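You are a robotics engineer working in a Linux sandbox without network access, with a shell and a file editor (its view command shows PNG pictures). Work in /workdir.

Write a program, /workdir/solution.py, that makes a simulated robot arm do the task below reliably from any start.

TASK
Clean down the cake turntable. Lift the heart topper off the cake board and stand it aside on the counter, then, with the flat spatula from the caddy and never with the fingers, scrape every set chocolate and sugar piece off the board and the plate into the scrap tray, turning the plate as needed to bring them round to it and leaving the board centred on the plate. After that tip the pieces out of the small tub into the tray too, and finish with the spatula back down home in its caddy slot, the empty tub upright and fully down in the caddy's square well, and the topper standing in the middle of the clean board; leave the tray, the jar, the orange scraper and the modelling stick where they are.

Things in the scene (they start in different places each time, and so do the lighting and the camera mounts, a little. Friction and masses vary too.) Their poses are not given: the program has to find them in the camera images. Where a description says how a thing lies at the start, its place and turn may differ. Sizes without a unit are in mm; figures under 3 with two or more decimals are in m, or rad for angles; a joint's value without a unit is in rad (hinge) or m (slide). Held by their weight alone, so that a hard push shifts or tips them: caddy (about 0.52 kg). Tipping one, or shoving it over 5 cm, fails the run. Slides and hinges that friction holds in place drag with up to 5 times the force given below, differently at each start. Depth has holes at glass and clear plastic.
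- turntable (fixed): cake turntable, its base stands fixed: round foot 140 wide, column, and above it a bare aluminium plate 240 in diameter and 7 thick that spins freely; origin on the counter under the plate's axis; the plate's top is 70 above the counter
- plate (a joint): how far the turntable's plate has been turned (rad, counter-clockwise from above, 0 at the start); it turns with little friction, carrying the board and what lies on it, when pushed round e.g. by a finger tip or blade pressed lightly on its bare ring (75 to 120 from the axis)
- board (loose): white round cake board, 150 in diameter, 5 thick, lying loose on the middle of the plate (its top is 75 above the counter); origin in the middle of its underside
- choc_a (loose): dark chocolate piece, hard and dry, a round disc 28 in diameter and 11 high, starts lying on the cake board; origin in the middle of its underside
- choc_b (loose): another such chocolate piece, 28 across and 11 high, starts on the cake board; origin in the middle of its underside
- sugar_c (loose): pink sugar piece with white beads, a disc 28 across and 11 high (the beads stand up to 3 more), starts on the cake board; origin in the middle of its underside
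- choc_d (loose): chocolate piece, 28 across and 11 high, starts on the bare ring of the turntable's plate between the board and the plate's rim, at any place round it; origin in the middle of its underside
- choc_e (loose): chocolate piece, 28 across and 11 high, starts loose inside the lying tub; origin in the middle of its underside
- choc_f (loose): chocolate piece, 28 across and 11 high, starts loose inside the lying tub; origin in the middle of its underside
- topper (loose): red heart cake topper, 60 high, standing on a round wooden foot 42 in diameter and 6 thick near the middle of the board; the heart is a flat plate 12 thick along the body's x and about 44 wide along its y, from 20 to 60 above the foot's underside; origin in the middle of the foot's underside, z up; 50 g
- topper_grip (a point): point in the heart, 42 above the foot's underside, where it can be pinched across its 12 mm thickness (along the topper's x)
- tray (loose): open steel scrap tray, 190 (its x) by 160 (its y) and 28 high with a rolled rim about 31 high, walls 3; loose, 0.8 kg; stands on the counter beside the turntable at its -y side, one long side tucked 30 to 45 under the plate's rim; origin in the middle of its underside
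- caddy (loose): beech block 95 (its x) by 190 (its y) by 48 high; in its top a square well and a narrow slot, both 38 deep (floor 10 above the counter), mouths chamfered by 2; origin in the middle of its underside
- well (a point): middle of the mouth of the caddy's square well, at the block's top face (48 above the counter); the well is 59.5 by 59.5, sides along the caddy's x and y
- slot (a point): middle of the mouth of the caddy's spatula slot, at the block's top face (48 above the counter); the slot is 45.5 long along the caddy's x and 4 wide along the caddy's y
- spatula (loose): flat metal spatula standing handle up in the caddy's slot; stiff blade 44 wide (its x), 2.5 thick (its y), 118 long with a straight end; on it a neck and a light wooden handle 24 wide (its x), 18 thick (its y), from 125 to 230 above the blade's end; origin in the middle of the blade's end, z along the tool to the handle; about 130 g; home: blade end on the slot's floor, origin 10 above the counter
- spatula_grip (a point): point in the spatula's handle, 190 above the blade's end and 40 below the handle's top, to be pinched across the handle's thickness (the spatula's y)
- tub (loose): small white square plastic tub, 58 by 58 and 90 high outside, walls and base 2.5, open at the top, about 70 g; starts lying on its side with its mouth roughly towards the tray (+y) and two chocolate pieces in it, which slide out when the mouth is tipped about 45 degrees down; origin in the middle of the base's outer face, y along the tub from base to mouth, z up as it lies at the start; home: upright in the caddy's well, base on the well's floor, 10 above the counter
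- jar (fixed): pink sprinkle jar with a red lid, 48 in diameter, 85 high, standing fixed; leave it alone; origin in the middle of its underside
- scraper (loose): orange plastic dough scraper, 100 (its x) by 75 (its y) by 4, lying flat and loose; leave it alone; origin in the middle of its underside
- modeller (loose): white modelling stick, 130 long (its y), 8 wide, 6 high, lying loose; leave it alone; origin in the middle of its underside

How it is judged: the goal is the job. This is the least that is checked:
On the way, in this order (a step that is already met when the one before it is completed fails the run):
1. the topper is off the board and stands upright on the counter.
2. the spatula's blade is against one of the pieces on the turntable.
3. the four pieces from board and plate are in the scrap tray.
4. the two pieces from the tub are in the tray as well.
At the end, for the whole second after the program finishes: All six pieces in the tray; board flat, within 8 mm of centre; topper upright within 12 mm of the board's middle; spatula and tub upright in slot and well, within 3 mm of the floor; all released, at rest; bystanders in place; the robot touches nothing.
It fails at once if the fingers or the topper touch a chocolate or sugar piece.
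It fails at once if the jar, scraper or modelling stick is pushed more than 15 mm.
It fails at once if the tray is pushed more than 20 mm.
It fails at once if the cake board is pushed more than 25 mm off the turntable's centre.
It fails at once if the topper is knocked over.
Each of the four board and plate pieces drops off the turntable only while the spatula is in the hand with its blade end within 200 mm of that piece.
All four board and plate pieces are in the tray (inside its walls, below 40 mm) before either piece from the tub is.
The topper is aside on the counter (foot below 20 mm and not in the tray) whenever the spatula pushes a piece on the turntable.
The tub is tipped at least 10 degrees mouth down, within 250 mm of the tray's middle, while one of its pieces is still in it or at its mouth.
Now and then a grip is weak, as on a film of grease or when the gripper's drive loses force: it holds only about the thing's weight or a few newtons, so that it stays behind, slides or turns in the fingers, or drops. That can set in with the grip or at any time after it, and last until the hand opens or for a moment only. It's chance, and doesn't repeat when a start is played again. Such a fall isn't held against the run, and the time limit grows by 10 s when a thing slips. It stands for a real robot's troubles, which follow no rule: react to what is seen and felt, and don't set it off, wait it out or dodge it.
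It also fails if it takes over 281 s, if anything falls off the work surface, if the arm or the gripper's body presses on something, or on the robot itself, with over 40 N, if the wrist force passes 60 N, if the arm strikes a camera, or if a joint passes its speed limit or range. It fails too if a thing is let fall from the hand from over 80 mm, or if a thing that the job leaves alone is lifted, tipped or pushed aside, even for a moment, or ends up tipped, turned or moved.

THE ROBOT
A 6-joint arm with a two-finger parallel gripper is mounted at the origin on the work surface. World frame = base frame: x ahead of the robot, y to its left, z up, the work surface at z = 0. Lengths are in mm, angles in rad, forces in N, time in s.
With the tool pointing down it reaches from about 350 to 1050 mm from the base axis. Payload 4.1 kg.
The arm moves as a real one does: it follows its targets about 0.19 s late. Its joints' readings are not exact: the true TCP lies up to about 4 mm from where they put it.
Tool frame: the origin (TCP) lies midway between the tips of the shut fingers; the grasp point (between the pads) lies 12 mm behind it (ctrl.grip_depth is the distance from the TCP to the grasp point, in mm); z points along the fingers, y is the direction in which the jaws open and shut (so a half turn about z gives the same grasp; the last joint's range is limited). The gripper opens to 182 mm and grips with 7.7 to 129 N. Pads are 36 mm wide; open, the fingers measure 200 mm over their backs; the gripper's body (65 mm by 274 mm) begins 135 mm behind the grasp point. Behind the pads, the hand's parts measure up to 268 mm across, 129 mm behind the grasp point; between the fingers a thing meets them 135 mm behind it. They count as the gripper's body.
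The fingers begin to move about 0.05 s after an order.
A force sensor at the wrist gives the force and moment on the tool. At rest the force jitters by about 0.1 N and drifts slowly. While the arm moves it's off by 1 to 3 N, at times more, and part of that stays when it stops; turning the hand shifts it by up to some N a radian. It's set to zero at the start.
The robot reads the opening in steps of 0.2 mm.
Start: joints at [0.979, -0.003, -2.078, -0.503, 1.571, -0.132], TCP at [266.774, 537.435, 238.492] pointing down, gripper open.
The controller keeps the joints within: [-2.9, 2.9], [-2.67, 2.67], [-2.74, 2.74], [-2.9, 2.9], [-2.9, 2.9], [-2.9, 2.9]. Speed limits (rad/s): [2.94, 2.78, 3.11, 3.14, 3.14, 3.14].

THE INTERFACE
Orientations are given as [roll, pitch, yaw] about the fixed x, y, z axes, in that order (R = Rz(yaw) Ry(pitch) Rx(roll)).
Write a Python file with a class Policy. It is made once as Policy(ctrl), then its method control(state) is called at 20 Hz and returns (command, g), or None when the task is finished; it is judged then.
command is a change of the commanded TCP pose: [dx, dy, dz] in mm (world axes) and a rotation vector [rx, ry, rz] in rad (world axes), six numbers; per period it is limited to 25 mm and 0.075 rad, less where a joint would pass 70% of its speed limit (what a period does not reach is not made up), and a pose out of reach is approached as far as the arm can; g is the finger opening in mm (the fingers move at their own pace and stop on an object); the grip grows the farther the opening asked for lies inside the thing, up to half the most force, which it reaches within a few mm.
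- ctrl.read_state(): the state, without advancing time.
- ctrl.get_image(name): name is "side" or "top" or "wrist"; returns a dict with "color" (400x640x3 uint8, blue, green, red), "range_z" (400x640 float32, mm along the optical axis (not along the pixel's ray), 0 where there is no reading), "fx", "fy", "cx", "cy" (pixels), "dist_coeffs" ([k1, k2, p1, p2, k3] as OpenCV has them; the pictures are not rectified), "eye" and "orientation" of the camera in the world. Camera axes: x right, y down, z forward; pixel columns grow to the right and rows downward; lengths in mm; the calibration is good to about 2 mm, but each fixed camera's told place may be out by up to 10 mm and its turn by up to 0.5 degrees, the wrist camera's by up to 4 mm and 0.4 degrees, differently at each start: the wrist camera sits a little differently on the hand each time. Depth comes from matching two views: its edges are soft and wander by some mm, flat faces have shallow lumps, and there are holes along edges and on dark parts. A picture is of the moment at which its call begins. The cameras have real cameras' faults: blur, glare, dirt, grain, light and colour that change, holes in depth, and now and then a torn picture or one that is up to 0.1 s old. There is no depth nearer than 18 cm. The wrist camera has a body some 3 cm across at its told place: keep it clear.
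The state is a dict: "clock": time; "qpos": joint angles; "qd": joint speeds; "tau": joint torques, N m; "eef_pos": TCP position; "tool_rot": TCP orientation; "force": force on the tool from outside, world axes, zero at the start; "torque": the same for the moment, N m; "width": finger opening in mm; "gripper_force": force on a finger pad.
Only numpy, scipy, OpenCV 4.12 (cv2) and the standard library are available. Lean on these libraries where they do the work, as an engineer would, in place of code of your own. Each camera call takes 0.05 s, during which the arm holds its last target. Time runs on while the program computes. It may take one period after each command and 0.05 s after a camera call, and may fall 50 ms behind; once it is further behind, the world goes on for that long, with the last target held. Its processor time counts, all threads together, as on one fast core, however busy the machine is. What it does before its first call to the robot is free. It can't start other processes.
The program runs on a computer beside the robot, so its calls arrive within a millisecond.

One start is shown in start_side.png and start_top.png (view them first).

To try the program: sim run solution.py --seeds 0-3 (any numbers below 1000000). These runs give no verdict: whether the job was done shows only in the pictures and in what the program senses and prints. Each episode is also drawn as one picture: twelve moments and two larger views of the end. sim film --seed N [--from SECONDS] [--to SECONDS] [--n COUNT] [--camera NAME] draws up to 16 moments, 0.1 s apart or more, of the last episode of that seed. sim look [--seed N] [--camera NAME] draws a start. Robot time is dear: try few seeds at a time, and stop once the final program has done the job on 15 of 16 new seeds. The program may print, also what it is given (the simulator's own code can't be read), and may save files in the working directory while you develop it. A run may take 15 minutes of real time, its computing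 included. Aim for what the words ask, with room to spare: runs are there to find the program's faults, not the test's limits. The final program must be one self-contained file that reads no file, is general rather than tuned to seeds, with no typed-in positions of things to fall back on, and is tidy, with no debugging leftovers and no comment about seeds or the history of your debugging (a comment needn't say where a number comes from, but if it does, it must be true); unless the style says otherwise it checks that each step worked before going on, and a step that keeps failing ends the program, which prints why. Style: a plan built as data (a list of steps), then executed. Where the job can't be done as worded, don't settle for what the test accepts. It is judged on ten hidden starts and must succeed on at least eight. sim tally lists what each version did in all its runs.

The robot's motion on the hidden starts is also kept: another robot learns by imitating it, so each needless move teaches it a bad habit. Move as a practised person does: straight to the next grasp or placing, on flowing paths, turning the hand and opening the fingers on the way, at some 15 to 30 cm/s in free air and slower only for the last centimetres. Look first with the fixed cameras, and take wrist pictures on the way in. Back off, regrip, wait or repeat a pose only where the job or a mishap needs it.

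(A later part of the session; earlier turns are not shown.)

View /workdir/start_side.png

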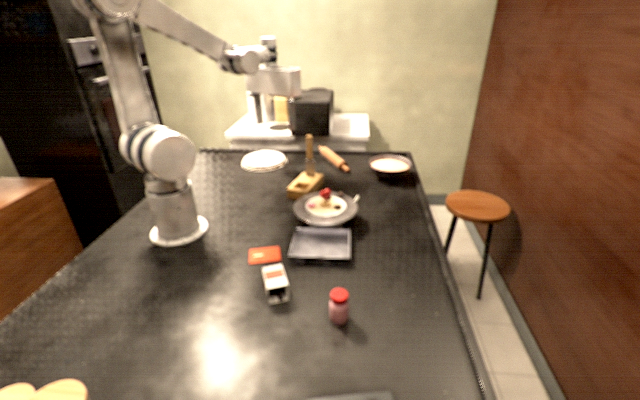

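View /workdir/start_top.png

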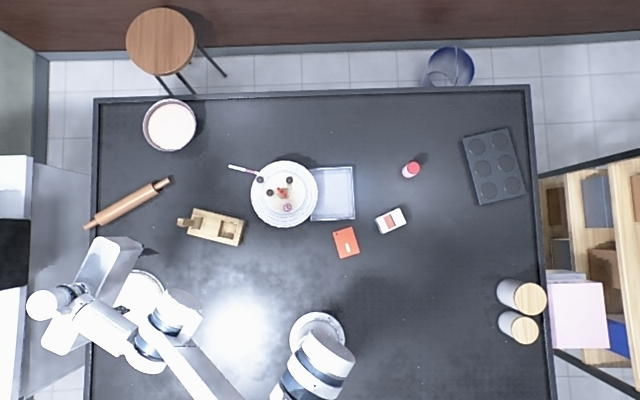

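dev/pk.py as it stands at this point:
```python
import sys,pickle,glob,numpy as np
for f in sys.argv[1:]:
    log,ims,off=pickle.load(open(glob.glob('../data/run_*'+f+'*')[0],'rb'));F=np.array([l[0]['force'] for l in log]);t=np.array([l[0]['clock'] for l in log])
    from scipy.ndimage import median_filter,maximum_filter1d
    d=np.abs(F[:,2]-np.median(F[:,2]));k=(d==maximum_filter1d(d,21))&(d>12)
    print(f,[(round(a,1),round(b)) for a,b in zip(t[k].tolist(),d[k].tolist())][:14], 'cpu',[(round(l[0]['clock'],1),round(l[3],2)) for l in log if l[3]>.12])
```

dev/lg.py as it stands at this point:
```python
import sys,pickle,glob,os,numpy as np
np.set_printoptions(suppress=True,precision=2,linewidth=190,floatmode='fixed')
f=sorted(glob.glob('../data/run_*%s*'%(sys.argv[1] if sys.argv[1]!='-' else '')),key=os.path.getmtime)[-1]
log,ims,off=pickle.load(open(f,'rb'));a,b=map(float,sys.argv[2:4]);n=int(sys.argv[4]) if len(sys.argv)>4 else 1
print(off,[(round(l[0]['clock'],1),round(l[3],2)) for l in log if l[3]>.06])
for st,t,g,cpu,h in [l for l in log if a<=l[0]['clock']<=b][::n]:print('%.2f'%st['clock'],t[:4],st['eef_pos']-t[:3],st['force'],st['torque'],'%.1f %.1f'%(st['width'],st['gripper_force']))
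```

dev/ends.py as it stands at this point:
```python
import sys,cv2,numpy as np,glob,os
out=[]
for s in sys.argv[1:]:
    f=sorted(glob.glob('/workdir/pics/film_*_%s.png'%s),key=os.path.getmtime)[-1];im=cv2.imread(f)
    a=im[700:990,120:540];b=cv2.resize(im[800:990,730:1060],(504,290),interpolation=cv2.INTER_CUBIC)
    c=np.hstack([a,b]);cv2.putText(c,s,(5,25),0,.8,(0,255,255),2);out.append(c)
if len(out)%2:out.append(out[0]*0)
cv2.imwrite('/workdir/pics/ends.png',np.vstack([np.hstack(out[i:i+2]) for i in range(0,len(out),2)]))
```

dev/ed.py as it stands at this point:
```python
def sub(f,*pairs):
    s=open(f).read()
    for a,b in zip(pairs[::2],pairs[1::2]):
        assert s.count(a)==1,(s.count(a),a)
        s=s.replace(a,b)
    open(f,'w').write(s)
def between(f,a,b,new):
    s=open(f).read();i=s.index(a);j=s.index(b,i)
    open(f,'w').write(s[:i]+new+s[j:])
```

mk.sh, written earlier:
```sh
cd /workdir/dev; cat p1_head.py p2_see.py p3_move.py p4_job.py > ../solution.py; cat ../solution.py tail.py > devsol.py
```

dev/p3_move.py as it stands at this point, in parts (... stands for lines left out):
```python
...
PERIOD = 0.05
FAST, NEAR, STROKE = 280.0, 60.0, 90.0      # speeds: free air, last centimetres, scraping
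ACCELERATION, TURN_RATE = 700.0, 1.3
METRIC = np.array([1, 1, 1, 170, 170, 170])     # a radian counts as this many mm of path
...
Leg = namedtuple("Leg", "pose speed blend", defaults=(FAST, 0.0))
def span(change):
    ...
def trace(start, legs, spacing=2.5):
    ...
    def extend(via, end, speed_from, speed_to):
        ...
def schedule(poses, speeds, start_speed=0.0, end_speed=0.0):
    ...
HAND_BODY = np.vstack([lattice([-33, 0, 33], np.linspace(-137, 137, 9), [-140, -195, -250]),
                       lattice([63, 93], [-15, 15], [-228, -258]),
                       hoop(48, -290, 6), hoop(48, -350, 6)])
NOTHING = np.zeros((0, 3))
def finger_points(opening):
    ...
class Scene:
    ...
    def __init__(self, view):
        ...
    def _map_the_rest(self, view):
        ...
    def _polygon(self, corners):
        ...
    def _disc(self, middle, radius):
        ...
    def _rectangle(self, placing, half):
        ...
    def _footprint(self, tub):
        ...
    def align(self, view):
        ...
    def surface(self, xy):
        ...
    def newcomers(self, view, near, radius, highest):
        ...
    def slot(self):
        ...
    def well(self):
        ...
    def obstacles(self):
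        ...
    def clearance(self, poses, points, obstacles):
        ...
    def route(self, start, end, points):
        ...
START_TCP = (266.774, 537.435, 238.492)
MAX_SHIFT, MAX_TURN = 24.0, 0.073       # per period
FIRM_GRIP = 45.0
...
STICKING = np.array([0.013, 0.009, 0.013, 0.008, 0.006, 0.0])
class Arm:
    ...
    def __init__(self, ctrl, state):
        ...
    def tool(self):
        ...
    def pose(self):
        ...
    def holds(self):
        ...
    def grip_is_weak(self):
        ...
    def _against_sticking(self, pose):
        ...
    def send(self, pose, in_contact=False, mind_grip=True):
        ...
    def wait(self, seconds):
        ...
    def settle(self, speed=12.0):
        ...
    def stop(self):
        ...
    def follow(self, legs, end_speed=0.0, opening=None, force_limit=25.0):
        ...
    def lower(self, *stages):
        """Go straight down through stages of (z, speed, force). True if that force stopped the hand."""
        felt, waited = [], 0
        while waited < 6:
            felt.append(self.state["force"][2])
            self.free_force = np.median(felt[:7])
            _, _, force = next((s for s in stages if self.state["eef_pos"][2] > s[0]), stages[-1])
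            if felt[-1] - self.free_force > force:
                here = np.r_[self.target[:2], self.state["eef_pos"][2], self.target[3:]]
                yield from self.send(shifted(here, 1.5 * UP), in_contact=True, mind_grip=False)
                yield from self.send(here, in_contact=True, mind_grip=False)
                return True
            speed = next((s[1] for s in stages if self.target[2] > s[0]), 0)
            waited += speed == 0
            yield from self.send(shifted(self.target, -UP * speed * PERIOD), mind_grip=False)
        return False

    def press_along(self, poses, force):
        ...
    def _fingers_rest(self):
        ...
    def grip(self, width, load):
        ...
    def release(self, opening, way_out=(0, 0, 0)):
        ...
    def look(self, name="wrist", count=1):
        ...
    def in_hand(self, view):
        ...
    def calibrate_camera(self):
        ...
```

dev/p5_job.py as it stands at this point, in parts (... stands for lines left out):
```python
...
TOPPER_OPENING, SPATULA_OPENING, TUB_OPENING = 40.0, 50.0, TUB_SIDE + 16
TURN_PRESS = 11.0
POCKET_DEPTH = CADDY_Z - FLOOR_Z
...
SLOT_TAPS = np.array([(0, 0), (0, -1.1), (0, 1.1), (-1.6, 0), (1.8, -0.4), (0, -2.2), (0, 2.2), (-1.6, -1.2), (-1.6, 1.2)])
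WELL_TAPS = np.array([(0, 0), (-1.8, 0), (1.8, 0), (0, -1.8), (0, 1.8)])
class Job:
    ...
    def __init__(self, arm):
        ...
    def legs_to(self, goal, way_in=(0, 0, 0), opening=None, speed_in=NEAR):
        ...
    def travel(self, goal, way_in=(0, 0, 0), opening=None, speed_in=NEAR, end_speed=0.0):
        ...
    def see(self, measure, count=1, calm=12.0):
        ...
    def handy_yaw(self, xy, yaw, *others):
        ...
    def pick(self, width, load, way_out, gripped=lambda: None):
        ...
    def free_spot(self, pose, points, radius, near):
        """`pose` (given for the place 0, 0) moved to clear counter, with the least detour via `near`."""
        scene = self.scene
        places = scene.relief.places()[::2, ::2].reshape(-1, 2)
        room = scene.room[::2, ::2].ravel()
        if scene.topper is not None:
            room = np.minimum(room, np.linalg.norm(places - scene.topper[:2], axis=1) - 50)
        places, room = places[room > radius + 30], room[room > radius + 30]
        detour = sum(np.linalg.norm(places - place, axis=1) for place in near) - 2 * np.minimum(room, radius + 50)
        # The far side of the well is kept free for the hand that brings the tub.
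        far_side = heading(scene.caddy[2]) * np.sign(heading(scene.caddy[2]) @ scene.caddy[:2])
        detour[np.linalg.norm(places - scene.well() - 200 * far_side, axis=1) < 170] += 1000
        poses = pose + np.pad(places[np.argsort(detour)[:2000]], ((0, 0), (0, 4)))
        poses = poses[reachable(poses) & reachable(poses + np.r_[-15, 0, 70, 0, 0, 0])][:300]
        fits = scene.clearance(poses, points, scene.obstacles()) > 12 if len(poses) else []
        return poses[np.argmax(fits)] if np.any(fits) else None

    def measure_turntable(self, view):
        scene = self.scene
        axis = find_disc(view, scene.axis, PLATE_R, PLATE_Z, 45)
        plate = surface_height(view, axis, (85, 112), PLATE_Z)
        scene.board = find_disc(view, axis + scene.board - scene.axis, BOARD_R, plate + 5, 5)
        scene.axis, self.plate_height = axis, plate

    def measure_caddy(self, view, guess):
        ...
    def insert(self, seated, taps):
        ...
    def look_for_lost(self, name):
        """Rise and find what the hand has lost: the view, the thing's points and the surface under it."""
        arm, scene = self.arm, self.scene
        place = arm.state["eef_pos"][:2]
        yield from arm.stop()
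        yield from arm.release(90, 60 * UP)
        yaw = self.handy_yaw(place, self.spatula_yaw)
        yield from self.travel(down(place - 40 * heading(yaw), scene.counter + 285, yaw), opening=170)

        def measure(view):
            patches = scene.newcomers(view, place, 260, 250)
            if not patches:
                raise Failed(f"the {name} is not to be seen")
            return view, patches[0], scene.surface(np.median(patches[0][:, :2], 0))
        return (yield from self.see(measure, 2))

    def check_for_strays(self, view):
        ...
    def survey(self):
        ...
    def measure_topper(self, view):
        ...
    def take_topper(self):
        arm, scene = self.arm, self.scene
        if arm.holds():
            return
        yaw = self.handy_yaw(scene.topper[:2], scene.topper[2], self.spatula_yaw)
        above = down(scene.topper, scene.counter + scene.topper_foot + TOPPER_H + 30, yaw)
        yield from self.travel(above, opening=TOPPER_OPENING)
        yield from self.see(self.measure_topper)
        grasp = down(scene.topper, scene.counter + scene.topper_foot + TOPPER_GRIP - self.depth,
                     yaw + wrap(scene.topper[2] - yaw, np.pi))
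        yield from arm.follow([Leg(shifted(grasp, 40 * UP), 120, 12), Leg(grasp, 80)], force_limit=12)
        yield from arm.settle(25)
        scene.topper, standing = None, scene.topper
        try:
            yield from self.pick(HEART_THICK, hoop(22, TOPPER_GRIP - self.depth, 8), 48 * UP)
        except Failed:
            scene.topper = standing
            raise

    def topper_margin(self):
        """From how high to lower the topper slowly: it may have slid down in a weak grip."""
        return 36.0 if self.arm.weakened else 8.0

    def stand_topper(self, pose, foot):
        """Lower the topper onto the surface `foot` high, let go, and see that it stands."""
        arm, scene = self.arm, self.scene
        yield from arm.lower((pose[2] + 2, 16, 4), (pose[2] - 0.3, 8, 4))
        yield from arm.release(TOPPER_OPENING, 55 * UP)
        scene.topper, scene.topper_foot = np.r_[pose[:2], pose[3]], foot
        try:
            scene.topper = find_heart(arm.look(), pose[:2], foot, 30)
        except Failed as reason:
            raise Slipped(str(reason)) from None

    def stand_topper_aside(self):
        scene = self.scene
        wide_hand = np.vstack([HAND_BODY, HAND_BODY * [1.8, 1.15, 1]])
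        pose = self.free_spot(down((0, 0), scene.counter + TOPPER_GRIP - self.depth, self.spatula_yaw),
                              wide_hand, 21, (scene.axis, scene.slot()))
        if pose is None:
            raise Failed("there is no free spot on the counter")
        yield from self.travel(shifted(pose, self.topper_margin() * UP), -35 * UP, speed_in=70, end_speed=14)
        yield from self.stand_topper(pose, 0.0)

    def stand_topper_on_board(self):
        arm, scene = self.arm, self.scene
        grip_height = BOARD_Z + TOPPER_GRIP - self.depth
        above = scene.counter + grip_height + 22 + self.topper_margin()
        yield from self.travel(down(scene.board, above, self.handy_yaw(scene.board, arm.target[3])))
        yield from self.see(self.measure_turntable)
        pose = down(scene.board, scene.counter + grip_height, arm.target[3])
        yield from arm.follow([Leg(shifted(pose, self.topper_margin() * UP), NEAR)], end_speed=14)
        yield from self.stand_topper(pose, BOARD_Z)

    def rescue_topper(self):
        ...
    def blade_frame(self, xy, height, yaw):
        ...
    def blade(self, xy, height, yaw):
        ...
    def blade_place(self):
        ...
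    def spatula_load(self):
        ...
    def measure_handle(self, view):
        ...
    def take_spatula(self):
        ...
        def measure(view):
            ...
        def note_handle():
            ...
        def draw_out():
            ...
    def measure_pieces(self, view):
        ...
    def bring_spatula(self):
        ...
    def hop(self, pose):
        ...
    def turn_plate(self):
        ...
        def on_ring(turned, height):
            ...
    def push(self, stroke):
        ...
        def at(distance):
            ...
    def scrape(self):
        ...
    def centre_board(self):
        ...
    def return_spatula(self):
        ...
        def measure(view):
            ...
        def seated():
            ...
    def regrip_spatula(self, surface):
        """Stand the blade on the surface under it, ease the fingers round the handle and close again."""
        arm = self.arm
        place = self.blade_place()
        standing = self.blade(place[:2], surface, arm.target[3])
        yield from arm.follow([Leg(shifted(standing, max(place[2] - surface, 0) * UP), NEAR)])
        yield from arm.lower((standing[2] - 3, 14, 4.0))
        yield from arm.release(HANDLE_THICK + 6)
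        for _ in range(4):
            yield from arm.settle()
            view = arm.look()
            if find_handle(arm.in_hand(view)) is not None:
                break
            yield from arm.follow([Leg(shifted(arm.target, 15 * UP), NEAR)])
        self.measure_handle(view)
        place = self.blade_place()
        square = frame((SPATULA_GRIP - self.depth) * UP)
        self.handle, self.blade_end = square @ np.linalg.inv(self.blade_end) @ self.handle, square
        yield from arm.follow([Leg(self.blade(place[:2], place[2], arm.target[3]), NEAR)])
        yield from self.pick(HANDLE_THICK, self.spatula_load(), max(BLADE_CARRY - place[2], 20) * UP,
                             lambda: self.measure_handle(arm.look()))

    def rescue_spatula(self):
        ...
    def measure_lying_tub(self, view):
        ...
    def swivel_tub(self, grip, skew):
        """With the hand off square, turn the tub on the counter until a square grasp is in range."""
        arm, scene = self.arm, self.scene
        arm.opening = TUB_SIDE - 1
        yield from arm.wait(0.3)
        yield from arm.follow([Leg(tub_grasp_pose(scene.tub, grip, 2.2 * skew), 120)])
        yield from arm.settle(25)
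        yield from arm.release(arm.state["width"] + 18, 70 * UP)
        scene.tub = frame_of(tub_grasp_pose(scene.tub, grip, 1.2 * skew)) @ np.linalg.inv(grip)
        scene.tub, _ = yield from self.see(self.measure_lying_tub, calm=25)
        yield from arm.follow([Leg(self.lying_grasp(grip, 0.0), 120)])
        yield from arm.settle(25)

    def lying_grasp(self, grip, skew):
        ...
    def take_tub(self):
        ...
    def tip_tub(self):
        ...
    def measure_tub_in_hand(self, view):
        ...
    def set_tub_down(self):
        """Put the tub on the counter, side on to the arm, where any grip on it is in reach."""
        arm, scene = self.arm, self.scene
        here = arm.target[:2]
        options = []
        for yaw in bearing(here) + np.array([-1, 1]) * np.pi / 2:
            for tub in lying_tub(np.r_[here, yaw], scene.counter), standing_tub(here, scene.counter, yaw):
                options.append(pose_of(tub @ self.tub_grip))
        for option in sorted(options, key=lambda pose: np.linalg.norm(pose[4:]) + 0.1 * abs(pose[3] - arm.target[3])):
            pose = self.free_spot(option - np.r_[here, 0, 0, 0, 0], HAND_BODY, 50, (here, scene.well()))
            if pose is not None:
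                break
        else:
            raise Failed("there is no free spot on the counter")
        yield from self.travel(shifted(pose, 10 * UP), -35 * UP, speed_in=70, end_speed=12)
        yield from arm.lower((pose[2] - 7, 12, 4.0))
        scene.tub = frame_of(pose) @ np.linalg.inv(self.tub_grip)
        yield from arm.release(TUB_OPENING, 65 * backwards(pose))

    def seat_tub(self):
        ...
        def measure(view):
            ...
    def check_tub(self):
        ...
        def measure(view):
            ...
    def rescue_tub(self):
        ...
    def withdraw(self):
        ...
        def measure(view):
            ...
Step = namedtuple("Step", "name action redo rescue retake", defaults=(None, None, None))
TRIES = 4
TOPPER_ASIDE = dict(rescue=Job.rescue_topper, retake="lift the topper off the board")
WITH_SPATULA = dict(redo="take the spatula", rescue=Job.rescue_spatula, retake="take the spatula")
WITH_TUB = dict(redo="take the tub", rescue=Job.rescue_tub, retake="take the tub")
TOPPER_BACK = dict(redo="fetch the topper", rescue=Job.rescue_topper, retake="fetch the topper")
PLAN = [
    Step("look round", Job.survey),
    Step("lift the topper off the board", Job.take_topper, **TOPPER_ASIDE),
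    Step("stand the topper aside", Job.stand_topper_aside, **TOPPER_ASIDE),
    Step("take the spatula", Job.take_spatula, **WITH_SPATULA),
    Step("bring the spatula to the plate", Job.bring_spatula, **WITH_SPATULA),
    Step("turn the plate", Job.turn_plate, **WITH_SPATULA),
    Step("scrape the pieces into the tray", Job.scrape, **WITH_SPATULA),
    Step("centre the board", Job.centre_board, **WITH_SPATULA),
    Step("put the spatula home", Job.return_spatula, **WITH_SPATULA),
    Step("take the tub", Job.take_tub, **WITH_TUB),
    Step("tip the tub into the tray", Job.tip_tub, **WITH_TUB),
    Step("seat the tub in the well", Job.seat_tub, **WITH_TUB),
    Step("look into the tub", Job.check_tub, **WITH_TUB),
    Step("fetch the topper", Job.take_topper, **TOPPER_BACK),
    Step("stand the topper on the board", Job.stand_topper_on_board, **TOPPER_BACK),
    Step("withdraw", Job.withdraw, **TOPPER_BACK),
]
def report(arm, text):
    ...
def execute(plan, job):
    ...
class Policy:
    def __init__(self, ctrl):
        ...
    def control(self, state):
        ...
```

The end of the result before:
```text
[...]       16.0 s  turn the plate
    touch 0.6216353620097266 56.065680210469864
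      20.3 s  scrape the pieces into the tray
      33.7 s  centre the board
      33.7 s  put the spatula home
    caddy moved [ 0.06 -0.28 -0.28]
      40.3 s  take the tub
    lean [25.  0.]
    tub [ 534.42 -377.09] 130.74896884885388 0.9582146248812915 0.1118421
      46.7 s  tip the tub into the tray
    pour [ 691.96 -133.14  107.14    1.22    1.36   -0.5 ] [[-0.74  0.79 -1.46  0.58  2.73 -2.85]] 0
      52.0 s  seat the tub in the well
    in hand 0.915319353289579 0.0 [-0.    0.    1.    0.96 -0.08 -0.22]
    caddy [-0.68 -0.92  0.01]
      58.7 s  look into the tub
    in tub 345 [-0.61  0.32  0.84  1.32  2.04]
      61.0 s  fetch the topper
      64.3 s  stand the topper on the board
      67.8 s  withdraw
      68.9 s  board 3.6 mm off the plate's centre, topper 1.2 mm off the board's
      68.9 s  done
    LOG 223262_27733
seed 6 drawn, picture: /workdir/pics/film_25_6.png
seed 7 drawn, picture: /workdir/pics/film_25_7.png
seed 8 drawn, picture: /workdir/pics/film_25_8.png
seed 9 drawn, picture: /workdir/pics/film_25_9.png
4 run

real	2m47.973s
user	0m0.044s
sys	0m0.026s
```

```bash
cd /workdir/dev; cat >> pk.py <<'E'
    G=[(l[0]['clock'],l[0]['gripper_force']) for l in log if l[4] and l[0]['gripper_force']<45]
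    if G:print('   weak',round(G[0][0],2),round(G[-1][0],2),round(min(g[1] for g in G),1))
E
python3 pk.py 27725 27726 27727 27733 20014; python3 lg.py 27725 9.5 11.2 2; python3 lg.py 27725 49.5 52.6 3; python3 ends.py 6 7 8 9
```

View /workdir/pics/ends.png

```text
27725 [(10.8, 47), (20.3, 21), (22.7, 32), (49.8, 20), (50.7, 16), (63.3, 12), (72.2, 12)] cpu [(0.1, 0.94), (18.0, 0.13), (23.6, 0.13), (43.9, 0.14), (47.9, 0.12), (60.1, 0.14), (65.7, 0.17)]
   weak 6.38 6.47 3.2
27726 [(8.7, 13), (19.4, 14), (20.1, 19), (25.4, 35), (27.9, 13), (68.7, 26), (78.3, 17)] cpu [(0.1, 1.19), (11.4, 0.13), (23.0, 0.12), (44.1, 0.16), (65.5, 0.14), (71.4, 0.23)]
   weak 15.03 15.08 9.6
27727 [] cpu [(0.1, 1.0), (16.9, 0.16), (27.0, 0.14), (42.6, 0.12), (52.4, 0.19), (58.4, 0.15)]
   weak 13.39 13.49 7.0
27733 [(8.8, 15), (18.3, 23), (58.4, 17)] cpu [(0.1, 1.55), (11.6, 0.15), (16.0, 0.16), (33.7, 0.13), (55.0, 0.19)]
20014 [(1.2, 12), (6.2, 13), (7.3, 14), (8.0, 13), (9.0, 12), (10.9, 18), (11.7, 13), (15.6, 13), (16.2, 14), (16.9, 14), (18.3, 13), (19.1, 13), (21.8, 14), (23.2, 14)] cpu [(0.1, 0.96), (13.6, 0.15), (17.9, 0.16), (25.8, 0.12), (32.6, 0.14)]
   weak 7.13 7.23 4.1
[ 0.31 -1.02  0.00] [(0.1, 0.94), (11.1, 0.06), (13.5, 0.11), (18.0, 0.13), (23.6, 0.13), (26.7, 0.1), (29.9, 0.09), (33.2, 0.08), (37.6, 0.11), (40.5, 0.1), (43.9, 0.14), (47.9, 0.12), (51.0, 0.09), (60.1, 0.14), (65.7, 0.17), (73.6, 0.09)]
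9.53 [441.86  88.08  51.31  -0.20] [ 0.05 -0.00  3.71] [ 2.54 -5.17 -0.50] [-0.16 -0.04  0.20] 11.8 64.5
9.62 [441.86  88.08  49.71  -0.20] [0.03 0.02 3.69] [ 2.63 -5.12 -0.20] [-0.15 -0.06  0.20] 11.8 64.5
9.72 [441.86  88.08  48.11  -0.20] [-0.01 -0.00  3.66] [ 2.31 -4.73 -0.62] [-0.13 -0.04  0.19] 11.8 64.5
9.82 [441.86  88.08  46.51  -0.20] [-0.01  0.01  3.66] [ 2.46 -5.05 -0.17] [-0.15 -0.05  0.18] 11.8 64.5
9.93 [441.86  88.08  44.91  -0.20] [-0.00  0.02  3.67] [ 1.93 -4.43 -0.26] [-0.14 -0.05  0.18] 11.8 64.5
10.03 [441.86  88.08  43.31  -0.20] [ 0.00 -0.01  3.66] [ 2.61 -4.60 -0.44] [-0.13 -0.05  0.17] 11.8 64.5
10.12 [441.86  88.08  41.71  -0.20] [-0.01  0.01  3.65] [ 2.58 -4.58  0.26] [-0.14 -0.04  0.19] 11.8 64.5
10.22 [441.86  88.08  40.11  -0.20] [0.03 0.01 3.67] [ 2.39 -5.15  0.24] [-0.15 -0.04  0.19] 11.8 64.5
10.32 [441.86  88.08  38.51  -0.20] [-0.01  0.01  3.66] [ 2.21 -4.97 -0.50] [-0.15 -0.06  0.20] 11.8 64.5
10.43 [441.86  88.08  36.91  -0.20] [-0.01  0.01  3.66] [ 2.09 -5.04 -0.40] [-0.15 -0.04  0.19] 11.8 64.5
10.53 [441.86  88.08  35.31  -0.20] [-0.01  0.01  3.66] [ 2.68 -4.57 -0.36] [-0.14 -0.04  0.20] 11.8 64.5
10.62 [441.86  88.08  33.71  -0.20] [0.00 0.01 3.67] [ 2.50 -4.91 -0.10] [-0.13 -0.05  0.18] 11.8 64.5
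10.72 [441.86  88.08  36.97  -0.20] [ 1.39  0.04 -0.07] [-14.64  -4.20  42.61] [-0.23  5.37  0.20] 11.8 64.5
10.82 [441.86  88.08  36.97  -0.20] [ 1.71  0.00 -0.18] [-14.63  -6.36  45.08] [-0.86  5.03  0.02] 11.8 64.5
10.93 [441.86  88.08  36.97  -0.20] [ 1.34  0.03 -0.33] [ 3.09 -5.14  1.16] [-0.15 -0.14  0.19] 27.3 0.0
11.03 [441.86  88.08  36.97  -0.20] [ 0.35  0.01 -0.27] [ 1.75 -4.80  0.21] [-0.15 -0.03  0.18] 38.4 0.0
11.12 [441.86  88.08  37.82  -0.20] [ 0.22  0.01 -0.65] [ 2.32 -5.17  0.29] [-0.15 -0.05  0.18] 39.7 0.0
[ 0.31 -1.02  0.00] [(0.1, 0.94), (11.1, 0.06), (13.5, 0.11), (18.0, 0.13), (23.6, 0.13), (26.7, 0.1), (29.9, 0.09), (33.2, 0.08), (37.6, 0.11), (40.5, 0.1), (43.9, 0.14), (47.9, 0.12), (51.0, 0.09), (60.1, 0.14), (65.7, 0.17), (73.6, 0.09)]
49.52 [ 380.68 -280.04   22.18    0.38] [0.49 0.14 1.00] [ 2.56 -1.95  1.09] [-0.36  0.61  0.09] 66.8 59.6
49.67 [ 380.59 -279.90   22.18    0.42] [ 0.93 -0.06  1.00] [ 2.74 -2.20  0.95] [-0.37  0.61  0.08] 66.8 59.6
49.83 [ 380.38 -279.58   22.18    0.52] [ 1.43 -0.37  0.61] [ 2.40  0.60 19.48] [ 1.22 -0.75  0.11] 66.8 59.8
49.98 [ 380.18 -279.26   22.18    0.62] [ 2.10 -0.89  0.72] [ 4.79 -0.07 13.38] [ 0.80 -0.98 -0.05] 66.8 59.6
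50.12 [ 379.97 -278.94   22.18    0.72] [ 2.65 -1.03  0.80] [ 4.86  0.79 13.22] [ 0.96 -1.06 -0.07] 66.8 59.6
50.27 [ 379.88 -278.80   22.18    0.76] [ 3.06 -0.98  0.92] [ 4.70  1.90 13.00] [ 1.05 -0.91 -0.06] 66.8 59.6
50.42 [ 379.88 -278.80   22.18    0.76] [ 3.03 -0.94  1.06] [4.39 2.00 7.15] [ 0.61 -0.64 -0.08] 66.8 59.5
50.58 [ 379.88 -278.80   22.18    0.76] [ 3.01 -0.83  1.03] [ 4.31  1.70 12.78] [ 1.03 -0.84 -0.08] 66.8 59.6
50.73 [ 379.88 -278.80   22.18    0.76] [ 1.63 -0.88  0.17] [ 0.79 -1.02  1.86] [-0.50  0.48  0.05] 72.2 0.0
50.88 [ 379.88 -278.80   22.18    0.76] [ 0.58 -0.06 -0.68] [ 1.60 -0.53  1.51] [-0.49  0.41  0.05] 84.1 0.0
51.08 [ 380.12 -278.86   22.18    0.74] [ 0.23 -0.17  0.06] [ 1.22 -0.28  1.44] [-0.46  0.40  0.04] 84.8 0.0
51.23 [ 381.22 -279.17   22.14    0.66] [-0.80 -0.05  0.27] [ 2.06 -0.53  0.66] [-0.51  0.40  0.04] 84.8 0.0
51.38 [ 382.46 -279.52   22.09    0.56] [-1.63 -0.38  0.66] [ 1.93 -0.26  2.19] [-0.46  0.42  0.05] 84.8 0.0
51.52 [ 383.56 -279.83   22.06    0.48] [-1.50 -2.11  1.29] [ 1.77 -0.56  0.75] [-0.41  0.44  0.04] 84.8 0.0
51.67 [ 383.80 -279.90   22.05    0.46] [-0.92 -3.44  1.26] [ 2.48 -1.70  1.96] [-0.38  0.48  0.05] 84.8 0.0
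51.83 [ 383.80 -279.90   22.05    0.46] [-0.94 -3.37  0.53] [ 2.42 -1.15  1.90] [-0.36  0.50  0.05] 84.8 0.0
51.98 [ 383.80 -279.90   22.05    0.46] [-0.39 -2.43  0.68] [ 2.24 -1.43  1.92] [-0.35  0.49  0.07] 84.8 0.0
52.12 [ 383.80 -279.90   22.05    0.46] [-0.32 -1.39  0.44] [ 3.22 -1.80  1.24] [-0.47  0.31  0.04] 58.2 9.8
52.27 [ 383.80 -279.90   24.30    0.46] [-0.27 -1.37 -1.79] [ 1.96 -3.01  6.05] [-0.52  0.35  0.05] 57.7 64.4
52.42 [ 383.80 -279.90   28.35    0.46] [ 0.23 -0.17 -5.25] [ 2.52 -1.43  0.61] [-0.43  0.59  0.06] 57.7 64.4
52.58 [ 383.80 -279.90   33.29    0.46] [ 0.05  0.57 -7.13] [ 2.59 -1.67  0.68] [-0.43  0.61  0.05] 57.7 64.4
```

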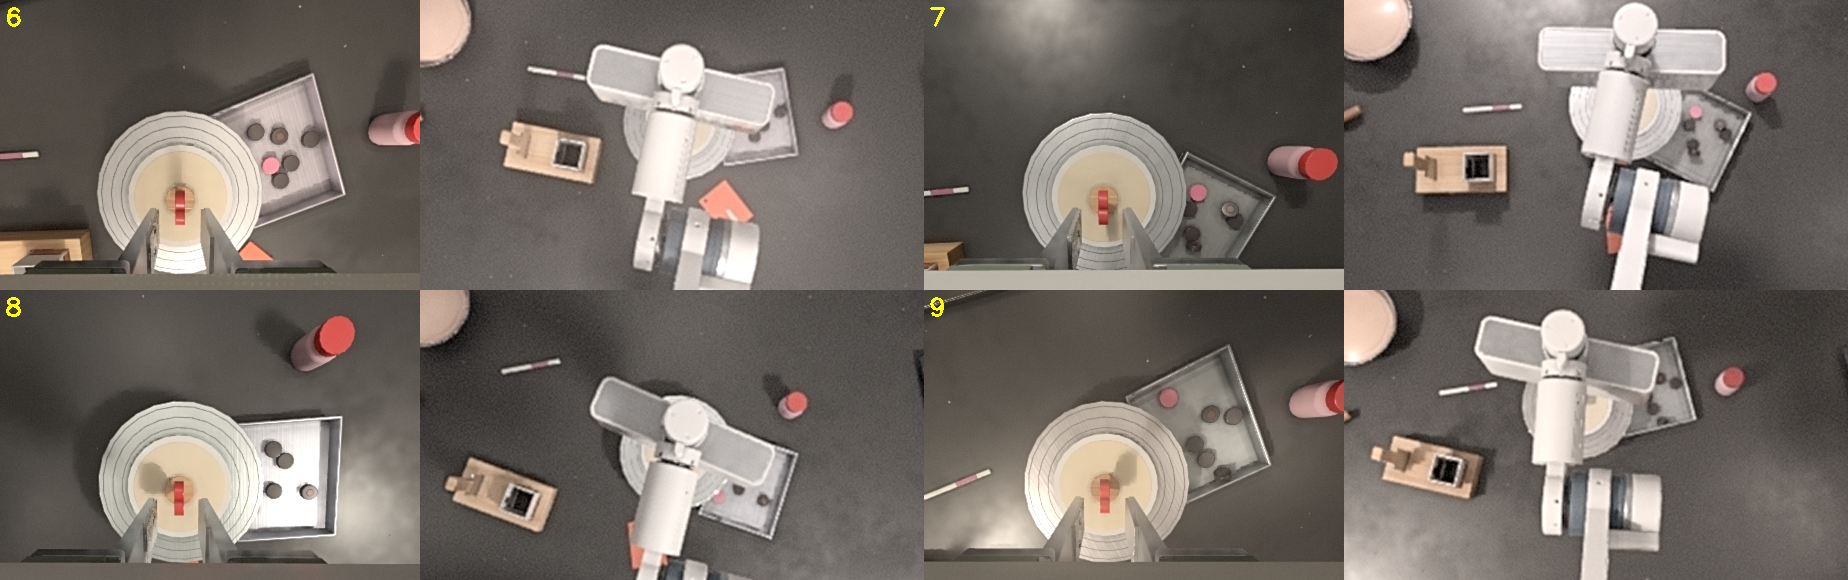

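```bash
cd /workdir/dev; python3 lg.py 27726 24.9 28.6 3 | cut -c1-95; python3 - <<'E'
from ed import *
sub('p3_move.py','''            waited += speed == 0
''','''            speed = min(speed, 9) if self.weakened else speed       # the load may have slid
            waited += speed == 0
''')
between('p5_job.py','    def topper_margin','    def stand_topper(','''    def topper_slide(self, view):
        """How far the topper has slid down in the fingers."""
        points = self.arm.in_hand(view)
        heart = points[(np.abs(points[:, 1]) < 4) & (np.abs(points[:, 0]) < 25) & (points[:, 2] < 10), 2]
        if len(heart) < 20:
            raise Failed("the topper is not to be seen in the fingers")
        return max(np.percentile(heart, 10) + TOPPER_H - TOPPER_GRIP + self.depth, 0)

''')
sub('p5_job.py','''        scene = self.scene
        wide_hand''','''        arm, scene = self.arm, self.scene
        wide_hand''','''        yield from self.travel(shifted(pose, self.topper_margin() * UP), -35 * UP, speed_in=70, end_speed=14)
''','''        slide = self.topper_slide(arm.look()) if arm.weakened else 0
        yield from self.travel(shifted(pose, (8 + slide) * UP), -35 * UP, speed_in=70, end_speed=14)
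''','''        above = scene.counter + grip_height + 22 + self.topper_margin()
''','''        above = scene.counter + grip_height + (55 if arm.weakened else 32)
''','''        yield from self.see(self.measure_turntable)
        pose''','''        _, slide = yield from self.see(lambda view: (self.measure_turntable(view), self.topper_slide(view)))
        print("slide", slide)
        pose''','Leg(shifted(pose, self.topper_margin() * UP), NEAR)','Leg(shifted(pose, (8 + slide) * UP), NEAR)',
'Leg(tub_grasp_pose(scene.tub, grip, 2.2 * skew), 120)])','Leg(shifted(arm.target, 3 * UP), NEAR, 2),\n                               Leg(shifted(tub_grasp_pose(scene.tub, grip, 2.2 * skew), 3 * UP), 120)])',
'arm.lower((pose[2] - 7, 12, 4.0))','arm.lower((pose[2] + 3, 14, 4), (pose[2] - 2, 8, 4))','arm.lower((standing[2] - 3, 14, 4.0))','arm.lower((standing[2] + 2, 20, 4), (standing[2] - 3, 9, 4))')
E
sh mk.sh
cat > inj.py <<'E'
# usage: inj.py out  "step name:delay:periods:extra" ...
import sys
ev=[a.split(':') for a in sys.argv[2:]]
open(sys.argv[1],'w').write(open('devsol.py').read()+'''
_EV=%r
_seen={}
_rep=report
def report(arm,text):
    _seen.setdefault(text,arm.state['clock']);_rep(arm,text)
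_P2=Policy
class Policy(_P2):
    left=0
    def control(s,st):
        r=super().control(st)
        if r is None:return r
        if _EV and _EV[0][0] in _seen and st['clock']>_seen[_EV[0][0]]+float(_EV[0][1]) and s.arm.holds():
            e=_EV.pop(0);s.left=int(e[2]);s.w=s.arm.held_width+float(e[3]);print('INJECT',round(st['clock'],2),e,st['eef_pos'])
        if s.left>0:
            s.left-=1;return r[0],s.w
        return r
'''%ev)
E
python3 inj.py i1.py "stand the topper aside:0.3:6:6" "scrape the pieces into the tray:5.0:2:1.5" "tip the tub into the tray:1.2:8:8" "stand the topper on the board:0.9:8:8"
cd ..; time sim run dev/i1.py --seeds 10-11 | grep -v "^    pieces"
```

```text
[0.83 1.18 0.00] [(0.1, 1.19), (11.4, 0.13), (15.5, 0.07), (19.7, 0.06), (20.1, 0.06), (23.0, 0
24.93 [471.44  64.79 252.34   0.26] [ 0.00 -0.48  2.63] [-2.42  4.62 -1.27] [ 0.01  0.02 -0.06]
25.08 [471.44  64.79 253.87   0.26] [ 0.50 -0.49 -0.05] [-3.27  5.06  6.61] [ 0.10  0.72 -0.08]
25.23 [475.26  65.66 253.46   0.22] [-3.20 -1.37  0.32] [-3.88  4.94  8.68] [ 0.15  0.86 -0.08]
25.38 [486.25  67.37 257.59   0.11] [-12.81  -3.07  -4.05] [-3.43  5.70 34.30] [ 0.66  1.05 -0.
25.53 [498.94  67.75 256.87  -0.02] [-19.46  -3.58  -3.21] [-5.00  8.37 14.61] [ 1.13  1.19 -0.
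25.68 [511.58  66.51 257.68  -0.15] [-22.16  -2.29  -4.08] [-2.91  8.26 16.02] [ 1.19  0.76 -0.
25.83 [523.95  63.66 257.90  -0.28] [-22.39   0.54  -4.35] [-3.12  8.45 13.96] [ 1.37  0.45 -0.
25.98 [535.84  59.20 258.11  -0.41] [-22.35   4.57  -4.59] [-2.17  8.06 13.29] [0.37 0.35 0.03]
26.13 [547.07  53.27 258.05  -0.54] [-21.81   8.21  -4.57] [-2.71  9.16 11.56] [-0.01  0.41  0.
26.28 [557.41  45.91 257.81  -0.67] [-20.70  10.67  -4.40] [-1.10  9.47  9.89] [0.82 0.03 0.01]
26.43 [566.73  37.30 257.75  -0.80] [-19.12  12.99  -4.38] [ 0.62 12.60  9.64] [ 1.31 -0.31 -0.
26.58 [574.87  27.55 257.45  -0.93] [-17.27  15.27  -4.11] [ 0.85 13.52  8.13] [ 1.42 -0.62  0.
26.73 [581.65  16.82 257.66  -1.06] [-15.07  17.20  -4.34] [ 1.81 14.35  9.91] [ 1.62 -0.99 -0.
26.88 [587.03   5.31 257.52  -1.19] [-12.79  18.77  -4.23] [ 2.46 14.37  9.78] [ 1.59 -1.14  0.
27.03 [590.83  -6.80 257.43  -1.32] [-10.33  19.82  -4.17] [ 4.25 13.99  9.50] [ 1.34 -1.18 -0.
27.18 [593.06 -19.30 257.40  -1.45] [-7.83 20.54 -4.17] [ 5.78 13.87  9.80] [ 1.14 -1.27 -0.00]
27.33 [593.65 -31.98 257.20  -1.58] [-5.23 20.94 -3.96] [ 6.85 14.07  8.97] [ 0.99 -1.36 -0.00]
27.48 [592.58 -44.63 257.38  -1.71] [-2.53 21.02 -4.19] [ 7.42 14.14 10.68] [ 0.82 -1.37  0.01]
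27.63 [589.92 -57.05 257.15  -1.84] [ 0.06 20.78 -3.94] [ 6.96 12.94  9.41] [ 0.63 -1.43  0.04]
27.78 [585.64 -69.00 257.16  -1.97] [ 3.45 20.06 -3.93] [ 7.67 13.17  9.79] [ 0.70 -0.65  0.02]
27.93 [579.86 -80.31 255.48  -2.10] [ 7.87 18.66 -2.17] [ 5.23 10.49 -1.49] [-0.05 -0.04  0.09]
28.08 [572.68 -90.78 256.03  -2.23] [11.01 17.27 -2.79] [ 7.14 13.01  9.25] [ 1.54 -0.61  0.11]
28.23 [ 564.19 -100.21  255.71   -2.36] [13.61 15.62 -2.43] [ 6.24 11.39  7.27] [0.82 0.18 0.14
28.38 [ 554.57 -108.50  255.17   -2.48] [15.54 13.87 -1.89] [ 8.07 10.81  6.74] [ 0.73 -0.02  0
28.53 [ 544.27 -115.25  255.20   -2.61] [17.16 11.59 -1.89] [9.73 9.93 7.65] [0.78 0.07 0.18] 1
seed 10: ran (11.52 s, 0.17 s of it while the program computed)
  peaks (forces smoothed over 0.04 s; joint_speed as a share of its limit): {'wrist_N': 3.03, 'joint_speed': 0.4}
  printed:
       0.0 s  look round
       0.4 s  lift the topper off the board
    board at start [0.24 1.24]
       5.6 s  stand the topper aside
    INJECT 5.92 ['stand the topper aside', '0.3', '6', '6'] [645.06  10.19 128.92]
       6.0 s  could not stand the topper aside: the grip has gone weak
       6.0 s  lift the topper off the board
       6.0 s  stand the topper aside
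       6.4 s  could not stand the topper aside: the fingers have lost hold
      10.0 s  could not stand the topper aside: the topper has fallen over
      10.0 s  giving up
    LOG 223515_3703
seed 11: ran (69.45 s, 0.05 s of it while the program computed)
  peaks (forces smoothed over 0.04 s; joint_speed as a share of its limit): {'wrist_N': 48.03, 'joint_speed': 0.44}
  printed:
       0.0 s  look round
       0.3 s  lift the topper off the board
    board at start [-1.34  3.01]
       5.2 s  stand the topper aside
    INJECT 5.6 ['stand the topper aside', '0.3', '6', '6'] [594.16  17.91 128.82]
       5.7 s  could not stand the topper aside: the grip has gone weak
       5.7 s  lift the topper off the board
       5.7 s  stand the topper aside
       6.1 s  could not stand the topper aside: the fingers have lost hold
       9.2 s  lift the topper off the board
      13.2 s  stand the topper aside
      16.9 s  take the spatula
    slot middle [ 0.13 -0.36]
      21.8 s  bring the spatula to the plate
       handle [-0.23  0.    0.02] -0.48
      23.6 s  turn the plate
      23.6 s  scrape the pieces into the tray
       handle [-0.05  0.    0.08] -0.36
    INJECT 28.7 ['scrape the pieces into the tray', '5.0', '2', '1.5'] [646.9    2.36 254.95]
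      28.8 s  could not scrape the pieces into the tray: the grip has gone weak
       handle [1.39 0.   2.94] -0.37
       handle [0.64 0.   3.29] -0.29
       handle [ 3.18  0.   -1.12] -0.45
      30.9 s  take the spatula
      30.9 s  bring the spatula to the plate
       handle [ 0.1   0.   -0.21] 0.02
      31.6 s  turn the plate
      31.6 s  scrape the pieces into the tray
       handle [ 0.06  0.   -0.03] 0.03
       handle [0.48 0.   0.08] 0.48
       handle [ 0.42  0.   -0.04] 0.37
      41.8 s  centre the board
      41.8 s  put the spatula home
       handle [0.1 0.  0. ] 0.12
    caddy moved [-0.1  -0.16 -0.24]
      48.3 s  take the tub
    lean [25.  0.]
    tub [ 489.3  -401.75] 154.75590046483535 0.9547038327526133 0.2897196
      54.7 s  tip the tub into the tray
    pour [ 702.44 -136.48  107.32    1.22    1.36   -0.5 ] [[-0.73  0.81 -1.42  0.59  2.74 -2.85]] 0
    INJECT 55.95 ['tip the tub into the tray', '1.2', '8', '8'] [ 537.72 -307.95  141.94]
      56.0 s  could not tip the tub into the tray: the grip has gone weak
      56.5 s  take the tub
      56.5 s  tip the tub into the tray
      56.5 s  seat the tub in the well
      56.5 s  could not seat the tub in the well: the fingers have lost hold
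      58.5 s  take the tub
    lean [25.  0.]
      61.4 s  could not take the tub: the hand has run into something
      61.4 s  take the tub
    lean [25.  0.]
      61.8 s  could not take the tub: the hand has run into something
      61.8 s  take the tub
    lean [25.  0.]
      63.9 s  could not take the tub: the hand has run into something
      63.9 s  take the tub
    lean [25.  0.]
      66.0 s  could not take the tub: the hand has run into something
      66.0 s  take the tub
    lean [25.  0.]
      68.0 s  could not take the tub: the hand has run into something
      68.0 s  giving up
    LOG 223515_3704
seed 10 drawn, picture: /workdir/pics/film_27_10.png
seed 11 drawn, picture: /workdir/pics/film_27_11.png
2 run

real	2m17.301s
user	0m0.056s
sys	0m0.018s
```

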